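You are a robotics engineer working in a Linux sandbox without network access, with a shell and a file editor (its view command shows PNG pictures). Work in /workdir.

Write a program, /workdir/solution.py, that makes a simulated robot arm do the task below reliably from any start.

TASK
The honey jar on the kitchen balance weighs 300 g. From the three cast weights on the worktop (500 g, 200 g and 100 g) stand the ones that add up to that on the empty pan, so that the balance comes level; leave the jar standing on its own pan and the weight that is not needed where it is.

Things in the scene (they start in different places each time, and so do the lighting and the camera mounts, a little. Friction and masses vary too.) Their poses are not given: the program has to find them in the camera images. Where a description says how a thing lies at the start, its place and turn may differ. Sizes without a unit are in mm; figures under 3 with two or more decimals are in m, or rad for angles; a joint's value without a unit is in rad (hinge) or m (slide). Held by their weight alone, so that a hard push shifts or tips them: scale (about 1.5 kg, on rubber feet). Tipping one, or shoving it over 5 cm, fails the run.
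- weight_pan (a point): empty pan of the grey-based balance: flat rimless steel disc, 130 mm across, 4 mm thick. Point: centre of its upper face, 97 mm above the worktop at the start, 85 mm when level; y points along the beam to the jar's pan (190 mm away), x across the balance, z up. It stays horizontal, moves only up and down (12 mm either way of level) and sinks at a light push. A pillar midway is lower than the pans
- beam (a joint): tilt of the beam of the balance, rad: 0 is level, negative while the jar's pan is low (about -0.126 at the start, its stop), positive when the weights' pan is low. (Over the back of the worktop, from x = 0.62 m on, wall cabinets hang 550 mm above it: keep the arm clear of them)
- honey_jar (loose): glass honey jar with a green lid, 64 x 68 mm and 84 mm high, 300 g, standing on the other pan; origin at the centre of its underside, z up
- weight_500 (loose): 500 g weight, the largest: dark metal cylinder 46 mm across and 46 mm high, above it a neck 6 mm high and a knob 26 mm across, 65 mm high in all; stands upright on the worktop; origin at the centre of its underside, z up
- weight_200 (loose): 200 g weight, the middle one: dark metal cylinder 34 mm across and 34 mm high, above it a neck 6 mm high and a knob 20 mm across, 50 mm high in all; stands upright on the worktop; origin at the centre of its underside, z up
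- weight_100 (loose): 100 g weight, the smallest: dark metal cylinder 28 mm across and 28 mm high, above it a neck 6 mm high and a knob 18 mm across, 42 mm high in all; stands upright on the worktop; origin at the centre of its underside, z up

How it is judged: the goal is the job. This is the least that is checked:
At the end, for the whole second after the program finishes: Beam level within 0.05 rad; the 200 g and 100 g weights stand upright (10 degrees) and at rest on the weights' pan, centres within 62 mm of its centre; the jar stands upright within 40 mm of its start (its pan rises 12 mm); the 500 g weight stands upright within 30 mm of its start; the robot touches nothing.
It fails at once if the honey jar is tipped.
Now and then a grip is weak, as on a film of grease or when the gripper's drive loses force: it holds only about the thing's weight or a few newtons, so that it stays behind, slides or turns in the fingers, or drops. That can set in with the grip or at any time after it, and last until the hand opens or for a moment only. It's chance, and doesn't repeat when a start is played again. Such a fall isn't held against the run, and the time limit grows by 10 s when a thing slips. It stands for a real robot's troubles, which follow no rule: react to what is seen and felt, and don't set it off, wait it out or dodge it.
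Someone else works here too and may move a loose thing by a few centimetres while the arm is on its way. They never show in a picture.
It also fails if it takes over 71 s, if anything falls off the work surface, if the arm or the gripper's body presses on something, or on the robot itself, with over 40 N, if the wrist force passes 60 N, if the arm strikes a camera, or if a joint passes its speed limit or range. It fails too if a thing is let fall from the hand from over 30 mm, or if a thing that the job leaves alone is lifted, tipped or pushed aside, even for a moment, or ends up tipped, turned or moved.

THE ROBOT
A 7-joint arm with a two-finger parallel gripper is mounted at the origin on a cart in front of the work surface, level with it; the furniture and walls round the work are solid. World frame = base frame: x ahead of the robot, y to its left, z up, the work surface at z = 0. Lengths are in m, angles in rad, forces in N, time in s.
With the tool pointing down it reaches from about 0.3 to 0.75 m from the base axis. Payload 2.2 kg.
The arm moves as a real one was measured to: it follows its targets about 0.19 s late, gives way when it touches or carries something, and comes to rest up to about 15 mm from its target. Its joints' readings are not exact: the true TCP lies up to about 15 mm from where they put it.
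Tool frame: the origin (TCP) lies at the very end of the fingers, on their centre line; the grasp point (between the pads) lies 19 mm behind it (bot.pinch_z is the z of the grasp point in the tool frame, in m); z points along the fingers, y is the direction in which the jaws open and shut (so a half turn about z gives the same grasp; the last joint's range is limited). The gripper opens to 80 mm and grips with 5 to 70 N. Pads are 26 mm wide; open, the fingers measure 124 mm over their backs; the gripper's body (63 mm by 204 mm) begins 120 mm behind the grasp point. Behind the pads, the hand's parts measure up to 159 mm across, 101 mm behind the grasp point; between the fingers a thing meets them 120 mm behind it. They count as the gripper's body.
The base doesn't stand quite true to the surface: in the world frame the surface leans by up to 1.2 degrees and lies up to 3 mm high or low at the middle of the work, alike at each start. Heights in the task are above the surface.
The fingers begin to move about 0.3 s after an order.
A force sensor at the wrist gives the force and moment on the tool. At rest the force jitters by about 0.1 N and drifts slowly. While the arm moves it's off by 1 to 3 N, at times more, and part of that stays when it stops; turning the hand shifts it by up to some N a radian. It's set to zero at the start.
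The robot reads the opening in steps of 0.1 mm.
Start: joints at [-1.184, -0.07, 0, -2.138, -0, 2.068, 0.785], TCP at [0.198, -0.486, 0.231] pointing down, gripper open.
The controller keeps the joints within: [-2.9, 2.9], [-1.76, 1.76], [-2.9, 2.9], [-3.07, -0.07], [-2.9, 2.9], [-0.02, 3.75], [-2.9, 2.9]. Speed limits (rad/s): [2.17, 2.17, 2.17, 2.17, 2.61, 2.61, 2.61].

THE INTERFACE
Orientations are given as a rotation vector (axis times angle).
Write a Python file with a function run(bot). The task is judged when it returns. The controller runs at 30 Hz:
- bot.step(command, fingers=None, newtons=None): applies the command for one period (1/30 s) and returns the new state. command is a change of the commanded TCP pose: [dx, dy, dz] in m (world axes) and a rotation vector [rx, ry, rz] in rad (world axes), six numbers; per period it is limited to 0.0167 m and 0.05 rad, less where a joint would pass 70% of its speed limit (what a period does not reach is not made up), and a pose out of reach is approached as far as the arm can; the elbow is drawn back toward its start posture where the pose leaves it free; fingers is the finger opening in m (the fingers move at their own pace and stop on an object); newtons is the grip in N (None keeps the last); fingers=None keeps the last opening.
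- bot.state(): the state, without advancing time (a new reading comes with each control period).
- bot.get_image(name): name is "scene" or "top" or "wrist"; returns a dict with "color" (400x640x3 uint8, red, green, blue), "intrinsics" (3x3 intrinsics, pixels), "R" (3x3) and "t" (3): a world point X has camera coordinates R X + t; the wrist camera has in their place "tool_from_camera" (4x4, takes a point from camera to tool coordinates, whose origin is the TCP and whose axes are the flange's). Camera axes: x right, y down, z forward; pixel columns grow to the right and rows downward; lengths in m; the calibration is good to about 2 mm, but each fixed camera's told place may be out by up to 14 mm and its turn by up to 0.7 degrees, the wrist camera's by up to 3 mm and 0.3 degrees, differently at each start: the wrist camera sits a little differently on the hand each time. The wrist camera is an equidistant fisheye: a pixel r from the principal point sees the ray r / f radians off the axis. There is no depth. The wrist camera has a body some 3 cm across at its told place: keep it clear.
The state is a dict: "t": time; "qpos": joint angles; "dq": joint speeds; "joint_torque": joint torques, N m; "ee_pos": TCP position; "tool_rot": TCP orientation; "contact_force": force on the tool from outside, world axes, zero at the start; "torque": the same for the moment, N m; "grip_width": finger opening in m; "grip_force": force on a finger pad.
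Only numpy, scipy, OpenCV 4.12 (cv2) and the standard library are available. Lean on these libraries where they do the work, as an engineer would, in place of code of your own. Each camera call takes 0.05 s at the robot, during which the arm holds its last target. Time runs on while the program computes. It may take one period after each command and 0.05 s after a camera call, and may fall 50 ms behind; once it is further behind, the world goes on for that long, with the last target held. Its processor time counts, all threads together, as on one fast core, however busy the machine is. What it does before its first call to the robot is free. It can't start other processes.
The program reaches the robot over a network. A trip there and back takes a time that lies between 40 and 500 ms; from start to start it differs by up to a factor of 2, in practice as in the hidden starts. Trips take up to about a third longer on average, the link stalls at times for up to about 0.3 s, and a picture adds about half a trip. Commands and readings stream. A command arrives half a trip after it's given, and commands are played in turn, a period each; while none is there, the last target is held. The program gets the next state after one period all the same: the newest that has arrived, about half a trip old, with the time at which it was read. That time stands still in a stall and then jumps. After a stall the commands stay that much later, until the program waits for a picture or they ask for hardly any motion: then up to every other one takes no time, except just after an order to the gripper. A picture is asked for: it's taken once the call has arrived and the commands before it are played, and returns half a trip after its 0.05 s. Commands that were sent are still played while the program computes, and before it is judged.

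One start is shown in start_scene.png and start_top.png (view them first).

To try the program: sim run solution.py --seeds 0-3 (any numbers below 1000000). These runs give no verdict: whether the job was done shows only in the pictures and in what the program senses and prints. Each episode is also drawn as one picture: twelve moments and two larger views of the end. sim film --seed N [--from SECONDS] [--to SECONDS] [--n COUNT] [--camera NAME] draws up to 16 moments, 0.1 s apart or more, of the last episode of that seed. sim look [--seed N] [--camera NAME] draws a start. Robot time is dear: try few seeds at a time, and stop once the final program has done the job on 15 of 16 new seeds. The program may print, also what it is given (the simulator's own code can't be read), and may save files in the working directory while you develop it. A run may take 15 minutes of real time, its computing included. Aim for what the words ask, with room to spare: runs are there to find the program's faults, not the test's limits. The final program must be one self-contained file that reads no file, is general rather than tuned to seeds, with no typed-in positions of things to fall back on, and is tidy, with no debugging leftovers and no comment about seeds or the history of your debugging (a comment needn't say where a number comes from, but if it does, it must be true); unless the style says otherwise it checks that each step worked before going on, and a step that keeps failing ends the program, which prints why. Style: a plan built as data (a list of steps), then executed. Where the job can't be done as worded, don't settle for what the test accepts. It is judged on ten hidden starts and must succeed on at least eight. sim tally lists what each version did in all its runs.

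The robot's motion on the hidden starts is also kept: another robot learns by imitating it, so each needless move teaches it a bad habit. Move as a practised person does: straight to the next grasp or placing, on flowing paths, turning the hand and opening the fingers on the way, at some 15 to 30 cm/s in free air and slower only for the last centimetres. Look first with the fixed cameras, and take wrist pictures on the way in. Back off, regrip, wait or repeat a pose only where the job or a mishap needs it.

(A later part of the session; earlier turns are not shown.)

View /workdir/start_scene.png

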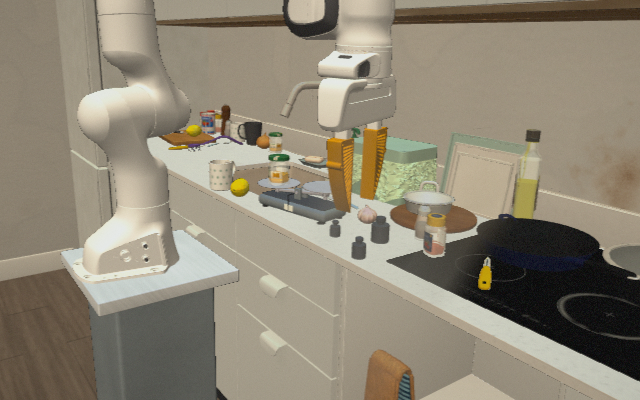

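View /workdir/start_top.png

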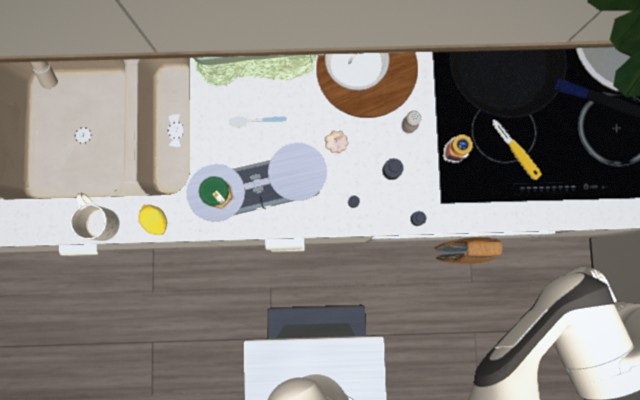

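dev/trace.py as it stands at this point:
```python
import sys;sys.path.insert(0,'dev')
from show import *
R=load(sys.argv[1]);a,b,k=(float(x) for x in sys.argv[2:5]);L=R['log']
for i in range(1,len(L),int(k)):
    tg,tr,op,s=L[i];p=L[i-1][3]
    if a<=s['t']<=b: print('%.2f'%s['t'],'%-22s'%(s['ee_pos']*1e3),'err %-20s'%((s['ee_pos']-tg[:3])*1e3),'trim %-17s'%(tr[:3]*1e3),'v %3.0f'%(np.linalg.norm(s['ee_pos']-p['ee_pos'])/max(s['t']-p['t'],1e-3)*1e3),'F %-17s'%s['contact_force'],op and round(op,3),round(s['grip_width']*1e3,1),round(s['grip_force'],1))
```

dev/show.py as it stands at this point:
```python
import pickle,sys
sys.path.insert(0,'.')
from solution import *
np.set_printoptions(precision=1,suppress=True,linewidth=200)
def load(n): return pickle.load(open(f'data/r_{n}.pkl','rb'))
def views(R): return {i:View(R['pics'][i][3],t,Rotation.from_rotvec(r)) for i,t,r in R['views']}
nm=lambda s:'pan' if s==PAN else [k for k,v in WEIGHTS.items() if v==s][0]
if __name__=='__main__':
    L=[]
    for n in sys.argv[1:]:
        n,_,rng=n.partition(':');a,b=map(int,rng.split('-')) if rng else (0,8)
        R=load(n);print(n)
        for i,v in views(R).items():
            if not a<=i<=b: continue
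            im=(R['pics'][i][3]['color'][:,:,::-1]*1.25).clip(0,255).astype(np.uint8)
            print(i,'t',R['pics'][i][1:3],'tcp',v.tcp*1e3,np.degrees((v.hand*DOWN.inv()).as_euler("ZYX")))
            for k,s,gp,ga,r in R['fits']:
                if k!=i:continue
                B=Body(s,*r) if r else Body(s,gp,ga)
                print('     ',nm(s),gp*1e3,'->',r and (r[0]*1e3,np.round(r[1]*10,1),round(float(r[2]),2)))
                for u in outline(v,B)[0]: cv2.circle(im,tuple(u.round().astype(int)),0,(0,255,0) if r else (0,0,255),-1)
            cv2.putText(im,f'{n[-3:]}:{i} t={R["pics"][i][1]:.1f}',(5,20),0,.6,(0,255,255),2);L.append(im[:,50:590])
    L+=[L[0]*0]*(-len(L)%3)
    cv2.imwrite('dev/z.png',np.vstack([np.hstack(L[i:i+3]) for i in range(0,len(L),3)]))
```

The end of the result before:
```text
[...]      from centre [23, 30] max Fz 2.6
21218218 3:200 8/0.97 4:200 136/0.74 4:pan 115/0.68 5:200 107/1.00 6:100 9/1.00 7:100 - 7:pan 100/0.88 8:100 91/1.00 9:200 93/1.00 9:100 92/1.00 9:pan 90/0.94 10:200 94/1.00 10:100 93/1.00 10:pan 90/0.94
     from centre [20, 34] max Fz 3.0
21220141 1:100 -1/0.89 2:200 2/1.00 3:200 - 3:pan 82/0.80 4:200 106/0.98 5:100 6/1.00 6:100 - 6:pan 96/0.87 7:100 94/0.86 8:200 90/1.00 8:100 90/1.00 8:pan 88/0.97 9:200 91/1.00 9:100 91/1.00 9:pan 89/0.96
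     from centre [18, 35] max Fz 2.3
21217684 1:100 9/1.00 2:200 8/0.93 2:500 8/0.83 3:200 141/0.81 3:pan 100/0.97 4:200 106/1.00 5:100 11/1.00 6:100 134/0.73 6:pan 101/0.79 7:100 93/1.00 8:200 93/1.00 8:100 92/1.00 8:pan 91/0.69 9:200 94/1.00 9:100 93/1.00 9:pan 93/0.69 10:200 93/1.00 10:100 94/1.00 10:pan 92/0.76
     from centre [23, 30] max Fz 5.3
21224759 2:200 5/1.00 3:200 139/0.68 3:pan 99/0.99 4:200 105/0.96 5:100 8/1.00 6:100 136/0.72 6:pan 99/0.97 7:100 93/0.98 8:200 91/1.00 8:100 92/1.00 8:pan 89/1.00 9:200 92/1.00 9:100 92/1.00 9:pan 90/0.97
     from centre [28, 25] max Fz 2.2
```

```bash
cd /workdir; python3 dev/trace.py 21217684 0 15 3 | cut -c1-140; python3 dev/show.py 21217684:1-9 | grep -v None
```

View /workdir/dev/z.png

```text
0.42 [ 197.8 -485.8  229.7] err [-1.9 -1.8  0.7]     trim [ 0.  0. -0.]     v   1 F [-0.1  0.   0. ]  0.06 80.5 0.0
0.53 [ 197.9 -485.8  229.7] err [-9.2 -9.   3.5]     trim [ 0.  0. -0.]     v   0 F [ 0.  -0.1  0. ]  0.06 80.5 0.0
0.62 [ 198.  -485.3  229.4] err [-21.9 -21.1   8.1]  trim [ 0. -0.  0.]     v  13 F [-0.6 -0.6  0.2]  0.06 80.5 0.0
0.72 [ 200.8 -482.   227.1] err [-36.6 -34.9  12.6]  trim [ 0.1 -0.   0.2]  v  72 F [-1.1 -0.5  0.6]  0.06 80.5 0.0
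0.82 [ 209.6 -473.9  222.3] err [-45.7 -44.3  14.7]  trim [ 0.2 -0.1  0.4]  v 158 F [-2.2 -0.9  0.4]  0.06 74.4 0.0
0.93 [ 225.6 -461.   215.3] err [-47.6 -49.   14.6]  trim [ 0.2 -0.   0.3]  v 241 F [-0.8 -0.5  0.4]  0.06 64.7 0.0
1.02 [ 245.5 -444.1  207.8] err [-45.6 -49.6  13.9]  trim [ 0.1 -0.   0.2]  v 282 F [0.6 1.  0.3]     0.06 60.6 0.0
1.12 [ 265.9 -425.2  200.6] err [-43.1 -48.2  13.6]  trim [ 0.1 -0.   0.2]  v 287 F [1.1 0.5 0.5]     0.06 60.1 0.0
1.23 [ 285.  -406.2  193.8] err [-42.  -46.7  13.8]  trim [ 0.1 -0.   0.1]  v 272 F [-1.6  0.8  0.7]  0.06 60.0 0.0
1.32 [ 302.5 -387.9  187.2] err [-42.4 -46.   14.2]  trim [ 0.  -0.   0.1]  v 257 F [-0.5 -0.9 -0. ]  0.06 60.0 0.0
1.43 [ 319.4 -370.2  180.6] err [-43.2 -45.7  15.1]  trim [ 0.  -0.   0.1]  v 253 F [0.8 0.2 0.5]     0.06 60.0 0.0
1.52 [ 335.9 -352.3  174.5] err [-44.5 -45.1  17. ]  trim [ 0. -0.  0.]     v 250 F [ 0.2 -0.4 -0.8]  0.06 60.0 0.0
1.62 [ 352.1 -334.2  169.2] err [-45.7 -44.1  20.4]  trim [ 0. -0.  0.]     v 250 F [-0.1 -1.8 -0.8]  0.06 60.0 0.0
1.88 [ 394.  -288.8  152.2] err [-16.8 -12.   10.6]  trim [ 0.2 -0.2 -0.1]  v 247 F [ 1.3  2.4 -0. ]  0.06 60.0 0.0
1.98 [ 402.  -279.2  146.6] err [-23.9 -20.4  15.2]  trim [ 0.7 -0.9 -0.6]  v  93 F [1.  1.3 0.5]     0.06 60.0 0.0
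2.08 [ 405.1 -276.3  143.4] err [-33.5 -33.7  23.3]  trim [ 1.3 -1.6 -0.7]  v  57 F [-0.5 -0.9  0.7]  0.06 60.0 0.0
2.18 [ 413.  -269.5  138.4] err [-33.8 -38.6  30.4]  trim [ 1.2 -1.5 -0.6]  v 151 F [-1.4 -1.9  1.5]  0.06 60.0 0.0
2.28 [ 425.9 -255.1  129.6] err [-18.8 -26.   20.8]  trim [ 0.9 -1.1 -0.4]  v 236 F [ 0.1 -1.3  1.3]  0.06 60.0 0.0
2.38 [ 438.5 -238.1  118.3] err [ -4.1 -10.7   8.8]  trim [ 0.9 -1.  -0.4]  v 228 F [0.3 2.  0.7]     0.06 60.0 0.0
2.48 [ 444.2 -226.5  109.8] err [ 3.7 -0.9 -0.5]     trim [ 1.  -1.2 -0.7]  v 115 F [ 0.9  1.4 -0.5]  0.06 60.0 0.0
2.58 [ 444.6 -222.4  106.7] err [ 6.1  1.6 -4.4]     trim [ 0.5 -2.  -0.2]  v  28 F [-0.8  0.8  0.3]  0.06 60.0 0.0
2.68 [ 443.7 -222.6  106.2] err [ 7.3 -0.4 -5.7]     trim [ 0.1 -2.9  0.5]  v  15 F [-0.3  0.2  0.5]  0.06 60.0 0.0
2.78 [ 442.1 -223.9  106. ] err [ 6.1 -5.2 -3. ]     trim [-0.1 -3.5  1.3]  v  21 F [0.  0.3 0.1]     0.06 60.0 0.0
2.88 [ 440.1 -224.6  106.3] err [ 3.3 -9.1  8.6]     trim [-0.2 -3.7  2.1]  v  21 F [0.3 0.5 0.4]     0.06 60.0 0.0
2.98 [ 438.4 -223.4  106.2] err [ 2.  -8.4 24.3]     trim [-0.3 -3.7  3. ]  v  26 F [-0.1 -0.5  1.5]  0.06 60.0 0.0
3.23 [ 435.5 -215.1   90.7] err [-2.4 -1.6 21.6]     trim [-0.3 -3.4  3.2]  v  96 F [-0.6  0.1 -0.1]  0.06 60.0 0.0
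3.33 [ 433.6 -213.6   84.4] err [-6.2 -1.7 31.4]     trim [ 0.1 -3.6  3.1]  v  52 F [-0.3  0.5  0. ]  0.06 60.0 0.0
3.43 [ 434.3 -213.9   79.2] err [-6.1 -2.6 40.9]     trim [ 0.6 -3.9  3. ]  v  64 F [-0.  -0.4  1.3]  0.06 60.0 0.0
3.53 [ 436.1 -213.6   69.5] err [-4.6 -2.5 41.2]     trim [ 1.  -3.9  3. ]  v 117 F [0.3 0.1 0.9]     0.06 60.0 0.0
3.63 [ 437.2 -212.4   55.5] err [-3.5 -1.3 31.8]     trim [ 1.4 -3.8  3. ]  v 151 F [ 0.6 -0.1  0.1]  0.0 60.0 0.0
3.73 [ 437.6 -211.2   41. ] err [-3.1 -0.1 22.7]     trim [ 1.9 -3.9  3. ]  v 137 F [ 0.9  0.4 -0.1]  0.0 60.0 0.0
3.83 [ 437.1 -210.3   29.9] err [-3.6  0.8 12.3]     trim [ 2.6 -4.   3. ]  v  97 F [-0.5 -0.1  0.4]  0.0 60.0 0.0
3.93 [ 436.9 -210.    23. ] err [-3.9  1.1  5.3]     trim [ 3.3 -4.2  3. ]  v  57 F [ 0.5 -0.3 -0. ]  0.0 60.0 0.0
4.03 [ 436.7 -209.8   19.8] err [-4.1  1.3  2.1]     trim [ 4.1 -4.5  3. ]  v  20 F [-0.   0.4 -0.5]  0.0 56.6 0.0
4.13 [ 437.1 -210.    19.5] err [-3.7  1.1  1.8]     trim [ 4.9 -4.7  2.8]  v   9 F [-0.  -0.  -0.2]  0.0 47.6 0.0
4.23 [ 438.4 -210.3   20.2] err [-2.3  0.8  2.6]     trim [ 5.5 -4.9  2.3]  v  17 F [ 1.2 -0.1 -0.7]  0.0 37.6 0.3
4.33 [ 439.4 -210.5   20.6] err [-1.3  0.6  3. ]     trim [ 5.8 -5.   1.7]  v   4 F [0.1 0.3 0.2]     0.0 31.2 25.0
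4.43 [ 439.6 -210.7   20.6] err [-1.2  0.4 -0.4]     trim [ 0.2 -0.1 -0.4]  v   2 F [-0.3  0.6  0.5]  0.0 31.2 25.0
4.53 [ 439.7 -210.8   20.6] err [ -1.1   0.3 -12.1]  trim [ 0.4 -0.1 -0.9]  v   1 F [-0.3  0.7  1.2]  0.0 31.2 25.0
4.63 [ 439.7 -210.7   20.6] err [ -1.    0.4 -31.7]  trim [ 0.6 -0.2 -0.9]  v   2 F [-0.1 -0.5  0.4]  0.0 31.2 25.0
4.73 [ 440.4 -210.6   21.5] err [ -0.6   0.  -56.5]  trim [ 0.7 -0.3 -0.9]  v  21 F [-0.   0.3 -2.9]  0.0 31.2 25.0
4.83 [ 441.5 -211.2   27.9] err [ -1.9  -5.9 -75.2]  trim [ 0.6 -0.3 -0.8]  v  95 F [-0.1  0.3 -3.4]  0.0 31.2 25.0
4.93 [ 441.9 -212.6   44.4] err [ -6.6 -18.7 -78.7]  trim [ 0.5 -0.2 -0.6]  v 202 F [-0.3 -0.3 -3.1]  0.0 31.2 25.0
5.03 [ 444.4 -212.5   69.6] err [-11.9 -35.8 -68.7]  trim [ 0.3 -0.2 -0.4]  v 272 F [ 0.1 -0.6 -2.2]  0.0 31.2 25.0
5.13 [ 448.9 -207.2   97. ] err [-17.4 -52.4 -51.3]  trim [ 0.2 -0.1 -0.3]  v 282 F [ 0.5 -0.6 -1.4]  0.0 31.2 25.0
5.23 [ 454.9 -194.5  120.2] err [-21.8 -62.9 -33.3]  trim [ 0.2 -0.1 -0.2]  v 271 F [-0.9 -0.6  0.6]  0.0 31.2 25.0
5.33 [ 463.  -174.2  136.3] err [-24.3 -66.2 -19.3]  trim [ 0.1 -0.1 -0.2]  v 277 F [-0.2 -2.4  0.1]  0.0 31.2 25.0
5.43 [ 472.6 -149.4  145.1] err [-25.5 -65.1 -10.5]  trim [ 0.1 -0.  -0.1]  v 282 F [-1.   0.6 -0.9]  0.0 31.2 25.0
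5.53 [ 482.2 -123.6  148.7] err [-26.6 -62.9  -6. ]  trim [ 0.1 -0.  -0.1]  v 275 F [-0.7 -0.1 -0.6]  0.0 31.2 25.0
5.63 [490.8 -98.4 150.4]    err [-28.7 -61.3  -2. ]  trim [ 0.  -0.  -0.1]  v 265 F [-0.2  0.2 -0.9]  0.0 31.2 25.0
5.73 [499.6 -73.9 150.9]    err [-26.9 -52.5   1.1]  trim [ 0. -0. -0.]     v 260 F [-1.3  0.2 -0.8]  0.0 31.2 25.0
5.99 [520.3 -20.6 145.8]    err [-16.6 -18.    2.5]  trim [ 1.1 -0.4  0.8]  v 128 F [-0.   2.2 -1.6]  0.0 31.2 25.0
6.09 [522.8 -15.8 143.5]    err [-21.4 -26.3   8.8]  trim [ 2.3 -0.9  1.7]  v  42 F [-0.7 -0.1 -1.8]  0.0 31.2 25.0
6.19 [526.9 -10.7 141.3]    err [-20.  -25.9  16.3]  trim [ 3.3 -1.1  2.9]  v  89 F [-0.1 -0.9 -1.2]  0.0 31.2 25.0
6.29 [532.8  -0.6 137.3]    err [-14.4 -16.   18.9]  trim [ 3.6 -1.   3.3]  v 137 F [-0.5  0.8 -0.7]  0.0 31.2 25.0
6.39 [536.8  10.3 130.3]    err [-10.5  -5.1  16.8]  trim [ 4.8 -0.9  4.1]  v 130 F [-0.2  1.5 -1.4]  0.0 31.2 25.0
6.49 [538.9  17.  122.2]    err [-8.4  1.6 10.7]     trim [ 6.  -1.   4.4]  v  96 F [ 0.2  0.3 -2.3]  0.0 31.2 25.0
6.59 [540.1  18.8 115.4]    err [-7.2  3.4  3.9]     trim [ 7.2 -1.7  4.4]  v  59 F [-0.  -0.3 -1.3]  0.06 31.2 25.0
6.69 [541.6  17.8 112.8]    err [-5.7  2.4  1.3]     trim [ 8.3 -2.2  4.4]  v  24 F [-0.6  0.9 -0. ]  0.06 31.2 25.0
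6.79 [543.7  16.3 113.3]    err [-3.6  0.9  1.8]     trim [ 9.2 -2.5  4.3]  v  29 F [-0.5  0.7  0.2]  0.06 31.2 25.0
6.89 [545.8  15.4 114.6]    err [-1.5 -0.1  3.2]     trim [ 9.7 -2.6  3.8]  v  26 F [-0.4  0.2  0.6]  0.06 31.2 25.0
6.99 [547.3  14.7 115.5]    err [-0.  -0.7  2.9]     trim [-0.   0.  -0.3]  v  17 F [-0.2  0.1  0.5]  0.06 37.4 0.0
7.09 [548.4  14.3 115.7]    err [ 1.  -1.2 -6. ]     trim [-0.1  0.3 -1.1]  v   8 F [-0.2  0.   0.1]  0.06 46.9 0.0
7.19 [547.6  14.6 114.7]    err [  0.2  -0.9 -24. ]  trim [-0.3  0.5 -1.3]  v  20 F [0.3 0.2 0. ]     0.06 56.6 0.0
7.29 [547.3  15.8 114.7]    err [ -0.    0.4 -42.7]  trim [-0.3  0.5 -1.3]  v  16 F [-0.2  0.5 -0.9]  0.06 59.6 0.0
7.39 [548.9  16.3 119.8]    err [  1.5   0.8 -47.7]  trim [-0.5  0.3 -1.3]  v  79 F [ 0.   0.4 -1.3]  0.06 60.0 0.0
7.64 [551.7  13.7 155.9]    err [  6.2   2.  -27.2]  trim [-0.8  0.3  0. ]  v 122 F [ 0.6 -0.2  1. ]  0.054 60.0 0.0
7.74 [551.1  13.1 163.3]    err [ 10.8  12.3 -32.5]  trim [-1.7  0.7  0.4]  v  57 F [ 0.2  0.5 -0.3]  0.054 60.0 0.0
7.84 [549.   10.8 169.5]    err [ 17.7  29.  -36.7]  trim [-2.2  1.4  0.5]  v  82 F [ 0.5  1.6 -0.9]  0.054 60.0 0.0
7.94 [546.   4. 179.]       err [ 25.4  44.8 -34. ]  trim [-2.   2.   0.7]  v 141 F [ 0.   1.8 -0.4]  0.054 58.9 0.0
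8.04 [541.   -9.6 191. ]    err [ 31.4  54.5 -26. ]  trim [-1.5  1.5  0.5]  v 210 F [0.6 2.4 0.4]     0.054 54.7 0.0
8.14 [534.3 -29.4 203.1]    err [ 35.9  58.  -16.2]  trim [-1.1  1.1  0.4]  v 254 F [1.6 1.6 1.9]     0.054 54.1 0.0
8.24 [525.1 -54.  211.5]    err [37.8 57.  -8.9]     trim [-0.8  0.8  0.3]  v 283 F [0.3 0.5 1.3]     0.054 54.0 0.0
8.34 [514.  -80.  215.7]    err [37.8 54.4 -5. ]     trim [-0.6  0.6  0.2]  v 285 F [-0.7  1.1  1.5]  0.054 54.0 0.0
8.44 [ 502.1 -105.2  217. ] err [37.1 52.7 -2.5]     trim [-0.4  0.4  0.1]  v 273 F [-0.   0.2  0.1]  0.054 54.0 0.0
8.54 [ 489.8 -128.9  216.8] err [35.8 52.2  0.6]     trim [-0.3  0.3  0.1]  v 262 F [-0.6 -0.8 -0.5]  0.054 54.0 0.0
8.64 [ 477.5 -151.6  216. ] err [34.4 52.4  5.8]     trim [-0.2  0.2  0.1]  v 255 F [-0.6  1.  -0.1]  0.054 54.0 0.0
8.74 [ 464.8 -173.5  214.1] err [32.  52.2 13.6]     trim [-0.2  0.2  0.1]  v 254 F [ 0.1 -0.2  0.3]  0.054 54.0 0.0
8.84 [ 451.5 -194.8  210.4] err [27.9 50.4 24.3]     trim [-0.1  0.1  0. ]  v 253 F [-1.8  0.2  0.7]  0.054 54.0 0.0
8.94 [ 439.1 -215.6  204.5] err [22.9 45.1 37.8]     trim [-0.1  0.1  0. ]  v 249 F [-1.2  0.8  1. ]  0.054 54.0 0.0
9.04 [ 427.8 -235.1  195.2] err [16.3 35.6 51.3]     trim [-0.1  0.1  0. ]  v 242 F [0.2 0.6 0.5]     0.054 54.0 0.0
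9.14 [ 418.3 -252.1  180.6] err [ 8.9 23.  57.2]     trim [-0.  0.  0.]     v 247 F [-0.5 -1.   0.6]  0.054 54.0 0.0
9.24 [ 411.1 -265.   160.6] err [ 2.4 11.5 53.9]     trim [-0.  0.  0.]     v 249 F [ 0.3 -0.7 -0.3]  0.054 54.0 0.0
9.34 [ 406.4 -272.3  138. ] err [-2.2  4.2 47.4]     trim [-0.  0.  0.]     v 235 F [-1.  -0.5  0.1]  0.054 54.0 0.0
9.59 [ 403.8 -276.    91.2] err [-5.6 -0.  15.3]     trim [ 0.3 -0.   0. ]  v 177 F [-0.4 -0.5 -0.1]  0.054 54.0 0.0
9.69 [ 403.  -276.1   80.6] err [-8.4 -1.9 19.4]     trim [ 1.4 -0.1  0. ]  v  80 F [ 0.2 -0.3 -0.4]  0.054 54.0 0.0
9.79 [ 403.9 -276.3   76. ] err [-8.5 -2.9 29.7]     trim [ 2.5 -0.1  0.2]  v  44 F [-0.8 -0.2  0.8]  0.054 54.0 0.0
9.89 [ 407.  -275.4   70.1] err [-5.6 -2.3 35.2]     trim [ 3.3 -0.   0.3]  v  81 F [ 0.2 -0.5  1.2]  0.054 54.0 0.0
9.99 [ 409.7 -273.6   59.5] err [-3.  -0.5 30.2]     trim [ 3.8 -0.1  0.4]  v 124 F [0.2 0.1 0.6]     0.054 54.0 0.0
10.09 [ 411.1 -272.1   46.3] err [-1.7  1.  22.8]     trim [ 4.1 -0.3  0.4]  v 134 F [ 0.5 -0.4 -0.3]  0.0 54.0 0.0
10.19 [ 411.  -271.2   34.4] err [-1.7  1.9 13.1]     trim [ 4.3 -0.7  0.4]  v 108 F [ 0.2  0.5 -1.1]  0.0 54.0 0.0
10.29 [ 410.6 -271.    26.2] err [-2.2  2.1  4.8]     trim [ 4.8 -1.1  0.4]  v  71 F [ 0.2 -0.1 -0.5]  0.0 54.0 0.0
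10.39 [ 410.  -271.1   21.5] err [-2.7  1.9  0.2]     trim [ 5.3 -1.5  0.4]  v  34 F [ 0.1 -0.5  0.1]  0.0 52.9 0.0
10.49 [ 409.8 -271.4   20.2] err [-3.   1.7 -1.1]     trim [ 5.8 -1.8  0.6]  v   5 F [-0.1 -0.1 -0.2]  0.0 44.7 0.0
10.59 [ 410.3 -271.9   20.6] err [-2.4  1.2 -0.8]     trim [ 6.4 -2.1  0.8]  v  12 F [-0.  -0.2  0.2]  0.0 35.0 0.0
10.69 [ 411.4 -272.3   21.2] err [-1.4  0.8 -0.1]     trim [ 6.7 -2.3  0.8]  v  12 F [ 0.4 -0.1 -0.8]  0.0 25.1 16.7
10.79 [ 411.7 -272.4   21.4] err [-1.   0.7 -1.2]     trim [ 0.1 -0.  -0. ]  v   2 F [-0.1  0.1 -0.9]  0.0 24.7 25.0
10.89 [ 412.  -272.3   21.4] err [ -0.8   0.8 -10.2]  trim [ 0.2 -0.2 -0. ]  v   3 F [-0.3  0.1 -0.8]  0.0 24.7 25.0
10.99 [ 411.8 -272.5   21.4] err [ -0.9   0.6 -27.2]  trim [ 0.4 -0.3 -0. ]  v   6 F [-0.2  0.1 -1.1]  0.0 24.7 25.0
11.09 [ 411.8 -273.4   22.1] err [ -1.   -0.4 -50.9]  trim [ 0.6 -0.4 -0. ]  v  21 F [-0.9 -0.3 -2.1]  0.0 24.7 25.0
11.19 [ 413.4 -274.5   28.1] err [ -0.8  -6.7 -68.1]  trim [ 0.6 -0.1 -0. ]  v  87 F [-0.4 -0.3 -2.2]  0.0 24.7 25.0
11.29 [ 414.9 -274.3   43.3] err [ -2.6 -18.3 -71.3]  trim [ 0.4 -0.1 -0. ]  v 187 F [-0.9 -0.5 -2. ]  0.0 24.7 25.0
11.39 [ 418.3 -271.9   66.7] err [ -4.6 -34.8 -62.8]  trim [ 0.3 -0.1 -0. ]  v 255 F [ 0.1 -2.6 -0.4]  0.0 24.7 25.0
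11.49 [ 422.5 -264.5   91.7] err [ -6.8 -50.4 -47.8]  trim [ 0.2 -0.  -0. ]  v 264 F [ 0.8 -1.7 -0.5]  0.0 24.7 25.0
11.59 [ 427.2 -250.7  113.3] err [ -8.9 -60.9 -32.4]  trim [ 0.2 -0.  -0. ]  v 260 F [ 0.  -1.8  0. ]  0.0 24.7 25.0
11.69 [ 434.1 -230.9  129.5] err [ -9.  -65.9 -19.9]  trim [ 0.1 -0.  -0. ]  v 268 F [ 0.7 -1.1 -0.1]  0.0 24.7 25.0
11.79 [ 441.8 -206.2  139.2] err [ -8.3 -66.2 -11.9]  trim [ 0.1 -0.  -0. ]  v 278 F [-0.1  0.8  0.2]  0.0 24.7 25.0
11.89 [ 449.  -179.5  143.8] err [ -8.2 -64.5  -7.8]  trim [ 0.1 -0.  -0. ]  v 279 F [ 0.4  1.7 -0.6]  0.0 24.7 25.0
11.99 [ 455.5 -153.2  145.3] err [ -8.7 -63.2  -5.9]  trim [ 0. -0. -0.]     v 268 F [-0.7 -0.3 -1.4]  0.0 24.7 25.0
12.09 [ 461.7 -127.8  145.4] err [ -9.6 -62.9  -4.7]  trim [ 0. -0. -0.]     v 257 F [-0.7  0.7  0. ]  0.0 24.7 25.0
12.19 [ 467.4 -103.1  145.2] err [-10.8 -63.1  -2.9]  trim [ 0. -0. -0.]     v 252 F [ 0.8 -0.2 -1.8]  0.0 24.7 25.0
12.29 [472.2 -78.4 145.1]    err [-13.  -63.2   0.5]  trim [ 0. -0. -0.]     v 251 F [ 0.2 -0.6 -0.5]  0.0 24.7 25.0
12.39 [475.5 -53.6 144.8]    err [-14.2 -54.4   3.8]  trim [ 0. -0. -0.]     v 250 F [-0.2  0.1 -0.9]  0.0 24.7 25.0
12.65 [481.    0.3 140. ]    err [-12.4 -17.6   6.2]  trim [ 1.2 -0.3  0.4]  v 113 F [-0.2  1.9 -1.2]  0.0 24.7 25.0
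12.75 [481.7   4.6 138.1]    err [-13.8 -24.2  13.8]  trim [ 2.4 -0.6  0.7]  v  29 F [-0.5 -0.5 -1.1]  0.0 24.7 25.0
12.85 [483.2   8.9 135.5]    err [-12.9 -23.3  21.2]  trim [ 3.6 -0.8  1.2]  v  74 F [-0.9 -1.  -1. ]  0.0 24.7 25.0
12.95 [486.2  18.3 129.8]    err [ -9.8 -13.9  22.1]  trim [ 4.8 -0.8  1.8]  v 129 F [-0.3  0.1  0.3]  0.0 24.7 25.0
13.05 [488.5  27.5 121.2]    err [-7.4 -4.7 18.1]     trim [ 6.  -0.5  2.3]  v 124 F [-0.   1.6 -0.7]  0.0 24.7 25.0
13.15 [489.8  31.8 112.5]    err [-6.1 -0.3 11.5]     trim [ 7.2 -0.2  2.4]  v  79 F [-0.2  0.5 -1.4]  0.0 24.7 25.0
13.25 [491.   32.9 106.3]    err [-4.9  0.7  5.3]     trim [ 8.3 -0.3  2.4]  v  56 F [-0.7 -0.2  1.2]  0.054 24.7 25.0
13.35 [492.2  32.9 102.7]    err [-3.7  0.7  1.6]     trim [ 9.1 -0.5  2.4]  v  30 F [-0.9  0.3 -0.5]  0.054 24.7 25.0
13.45 [493.6  32.7 101.6]    err [-2.2  0.5  0.6]     trim [ 9.6 -0.6  2.4]  v  16 F [-0.6 -0.2  0.2]  0.054 24.7 25.0
13.55 [495.4  32.6 102.1]    err [-0.5  0.4  1. ]     trim [ 9.9 -0.7  2.3]  v  18 F [-0.6  0.3  0.3]  0.054 24.7 25.0
13.65 [496.7  32.6 102.7]    err [0.8 0.4 0.4]        trim [-0.1 -0.  -0.1]  v  14 F [-0.4  0.2  0.3]  0.054 31.0 0.0
13.75 [497.6  32.6 103.2]    err [ 1.7  0.4 -8.1]     trim [-0.3 -0.1 -0.5]  v   9 F [-0.2 -0.   0.4]  0.054 40.5 0.0
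13.85 [497.1  32.7 102.8]    err [  1.2   0.6 -25.5]  trim [-0.7 -0.2 -0.6]  v  14 F [-0.6  0.3 -0.3]  0.054 50.3 0.0
13.95 [497.2  33.2 103.3]    err [  1.3   1.  -46. ]  trim [-0.9 -0.4 -0.6]  v  18 F [-0.5  0.4 -1. ]  0.054 53.6 0.0
14.05 [498.3  33.  109.3]    err [  2.5   0.8 -56.4]  trim [-1.3 -0.6 -0.5]  v  87 F [ 0.9 -0.2 -2.4]  0.054 53.9 0.0
14.30 [499.9  30.4 152.5]    err [  4.   -1.8 -23.4]  trim [-1.7 -0.3 -0.5]  v 172 F [-1.4  0.9  1.3]  0.054 54.0 0.0
14.40 [499.8  30.  163.4]    err [  3.9  -2.2 -20.1]  trim [-2.5  0.1 -0.3]  v  79 F [0.4 0.1 1.2]     0.054 54.0 0.0
14.50 [498.   29.8 168.2]    err [  2.2  -2.3 -21.3]  trim [-3.1  0.6 -0.1]  v  46 F [-0.1  0.3  0.2]  0.054 54.0 0.0
14.60 [496.8  29.8 172.6]    err [  1.   -2.4 -20.5]  trim [-3.3  1.  -0.1]  v  47 F [-0.4 -0.1 -0.2]  0.054 54.0 0.0
14.70 [496.4  29.9 177.8]    err [  0.5  -2.3 -15.2]  trim [-3.5  1.5  0. ]  v  56 F [0.  0.4 0.4]     0.054 54.0 0.0
14.80 [496.4  30.1 183. ]    err [  0.5  -2.  -10. ]  trim [-3.6  1.9  0.4]  v  47 F [-0.4 -0.3 -0.3]  0.054 54.0 0.0
21217684
1 t (1.6917, 1.85) tcp [ 374.2 -310.2  160.8] [-26.3   0.9  -0.6]
      500 [ 416.4 -165.5    0.1] -> (array([ 417.1, -165.1,    7.2]), array([ 0.,  0., 10.]), 0.97)
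      200 [ 457.1 -232.2    0. ] -> (array([ 436.1, -214.8,    7.9]), array([ 0., -0., 10.]), 0.92)
      100 [ 407.7 -279.5    0. ] -> (array([ 408.7, -276.6,    8.8]), array([ 0.,  0., 10.]), 1.0)
2 t (3.0167, 3.1667) tcp [ 437.7 -220.3  101.8] [-59.4   1.1  -0.2]
      200 [ 436.1 -214.8    7.9] -> (array([ 440.8, -211.1,    7.7]), array([ 0.,  0., 10.]), 0.93)
      100 [ 408.7 -276.6    8.8] -> (array([ 414.6, -273.6,    8. ]), array([ 0.,  0., 10.]), 1.0)
      500 [ 417.1 -165.1    7.2] -> (array([ 421.1, -162.6,    8.5]), array([ 0.,  0., 10.]), 0.83)
3 t (5.7333, 5.8917) tcp [505.9 -58.  149.9] [-63.9  -0.8   0.2]
      200 [506.  -58.1 137. ] -> (array([506.5, -59.2, 140.6]), array([-0.1,  0.1, 10. ]), 0.81)
      pan [517.6  21.8 104.8] -> (array([523. ,  24.7, 100.2]), array([ 0.,  0., 10.]), 0.97)
4 t (7.3917, 7.5417) tcp [549.6  15.6 128.7] [-64.2   0.2  -0.3]
      200 [547.3  15.5  98.5] -> (array([547. ,  14.3, 105.7]), array([-0.,  0., 10.]), 1.0)
5 t (9.4083, 9.5583) tcp [ 404.4 -275.1  112.3] [-64.7   0.2  -1.1]
      100 [ 408.7 -276.6    8.8] -> (array([ 412.7, -273.1,   11.3]), array([ 0.,  0., 10.]), 1.0)
6 t (12.3917, 12.55) tcp [477.2 -37.3 143.7] [-43.9  -0.1  -0.2]
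      100 [477.2 -37.3 133.7] -> (array([478.1, -38. , 133.5]), array([ 0.,  0., 10.]), 0.73)
      200 [547.   14.3 105.7] -> (array([544.8,  14.5, 104.5]), array([-0.,  0., 10.]), 1.0)
      pan [523.   24.7 103.6] -> (array([523.1,  22.4, 101.4]), array([-0.,  0., 10.]), 0.79)
7 t (14.0833, 14.2333) tcp [498.7  32.  124.4] [-38.1   0.4  -0.1]
      100 [495.9  32.2  91. ] -> (array([497.2,  31.7,  92.7]), array([ 0.,  0., 10.]), 1.0)
8 t (14.8, 14.95) tcp [496.3  30.4 184.4] [-38.   -0.6  -0.2]
      200 [544.8  14.5 104.5] -> (array([547.4,  14.2,  92.8]), array([-0.,  0., 10.]), 1.0)
      100 [497.2  31.7  92.7] -> (array([496.9,  30.2,  91.5]), array([ 0.,  0., 10.]), 1.0)
      pan [523.1  22.4 103. ] -> (array([526. ,  20.9,  91.1]), array([ 0.,  0., 10.]), 0.69)
9 t (15.15, 15.3083) tcp [495.8  31.5 186.7] [-37.9  -0.6  -0.2]
      200 [544.8  14.5 104.5] -> (array([547.6,  14.3,  94. ]), array([-0.,  0., 10.]), 1.0)
      100 [497.2  31.7  92.7] -> (array([497.2,  30.2,  92.6]), array([ 0.,  0., 10.]), 1.0)
      pan [523.1  22.4 103. ] -> (array([526.9,  23.8,  92.9]), array([-0.,  0., 10.]), 0.69)
```

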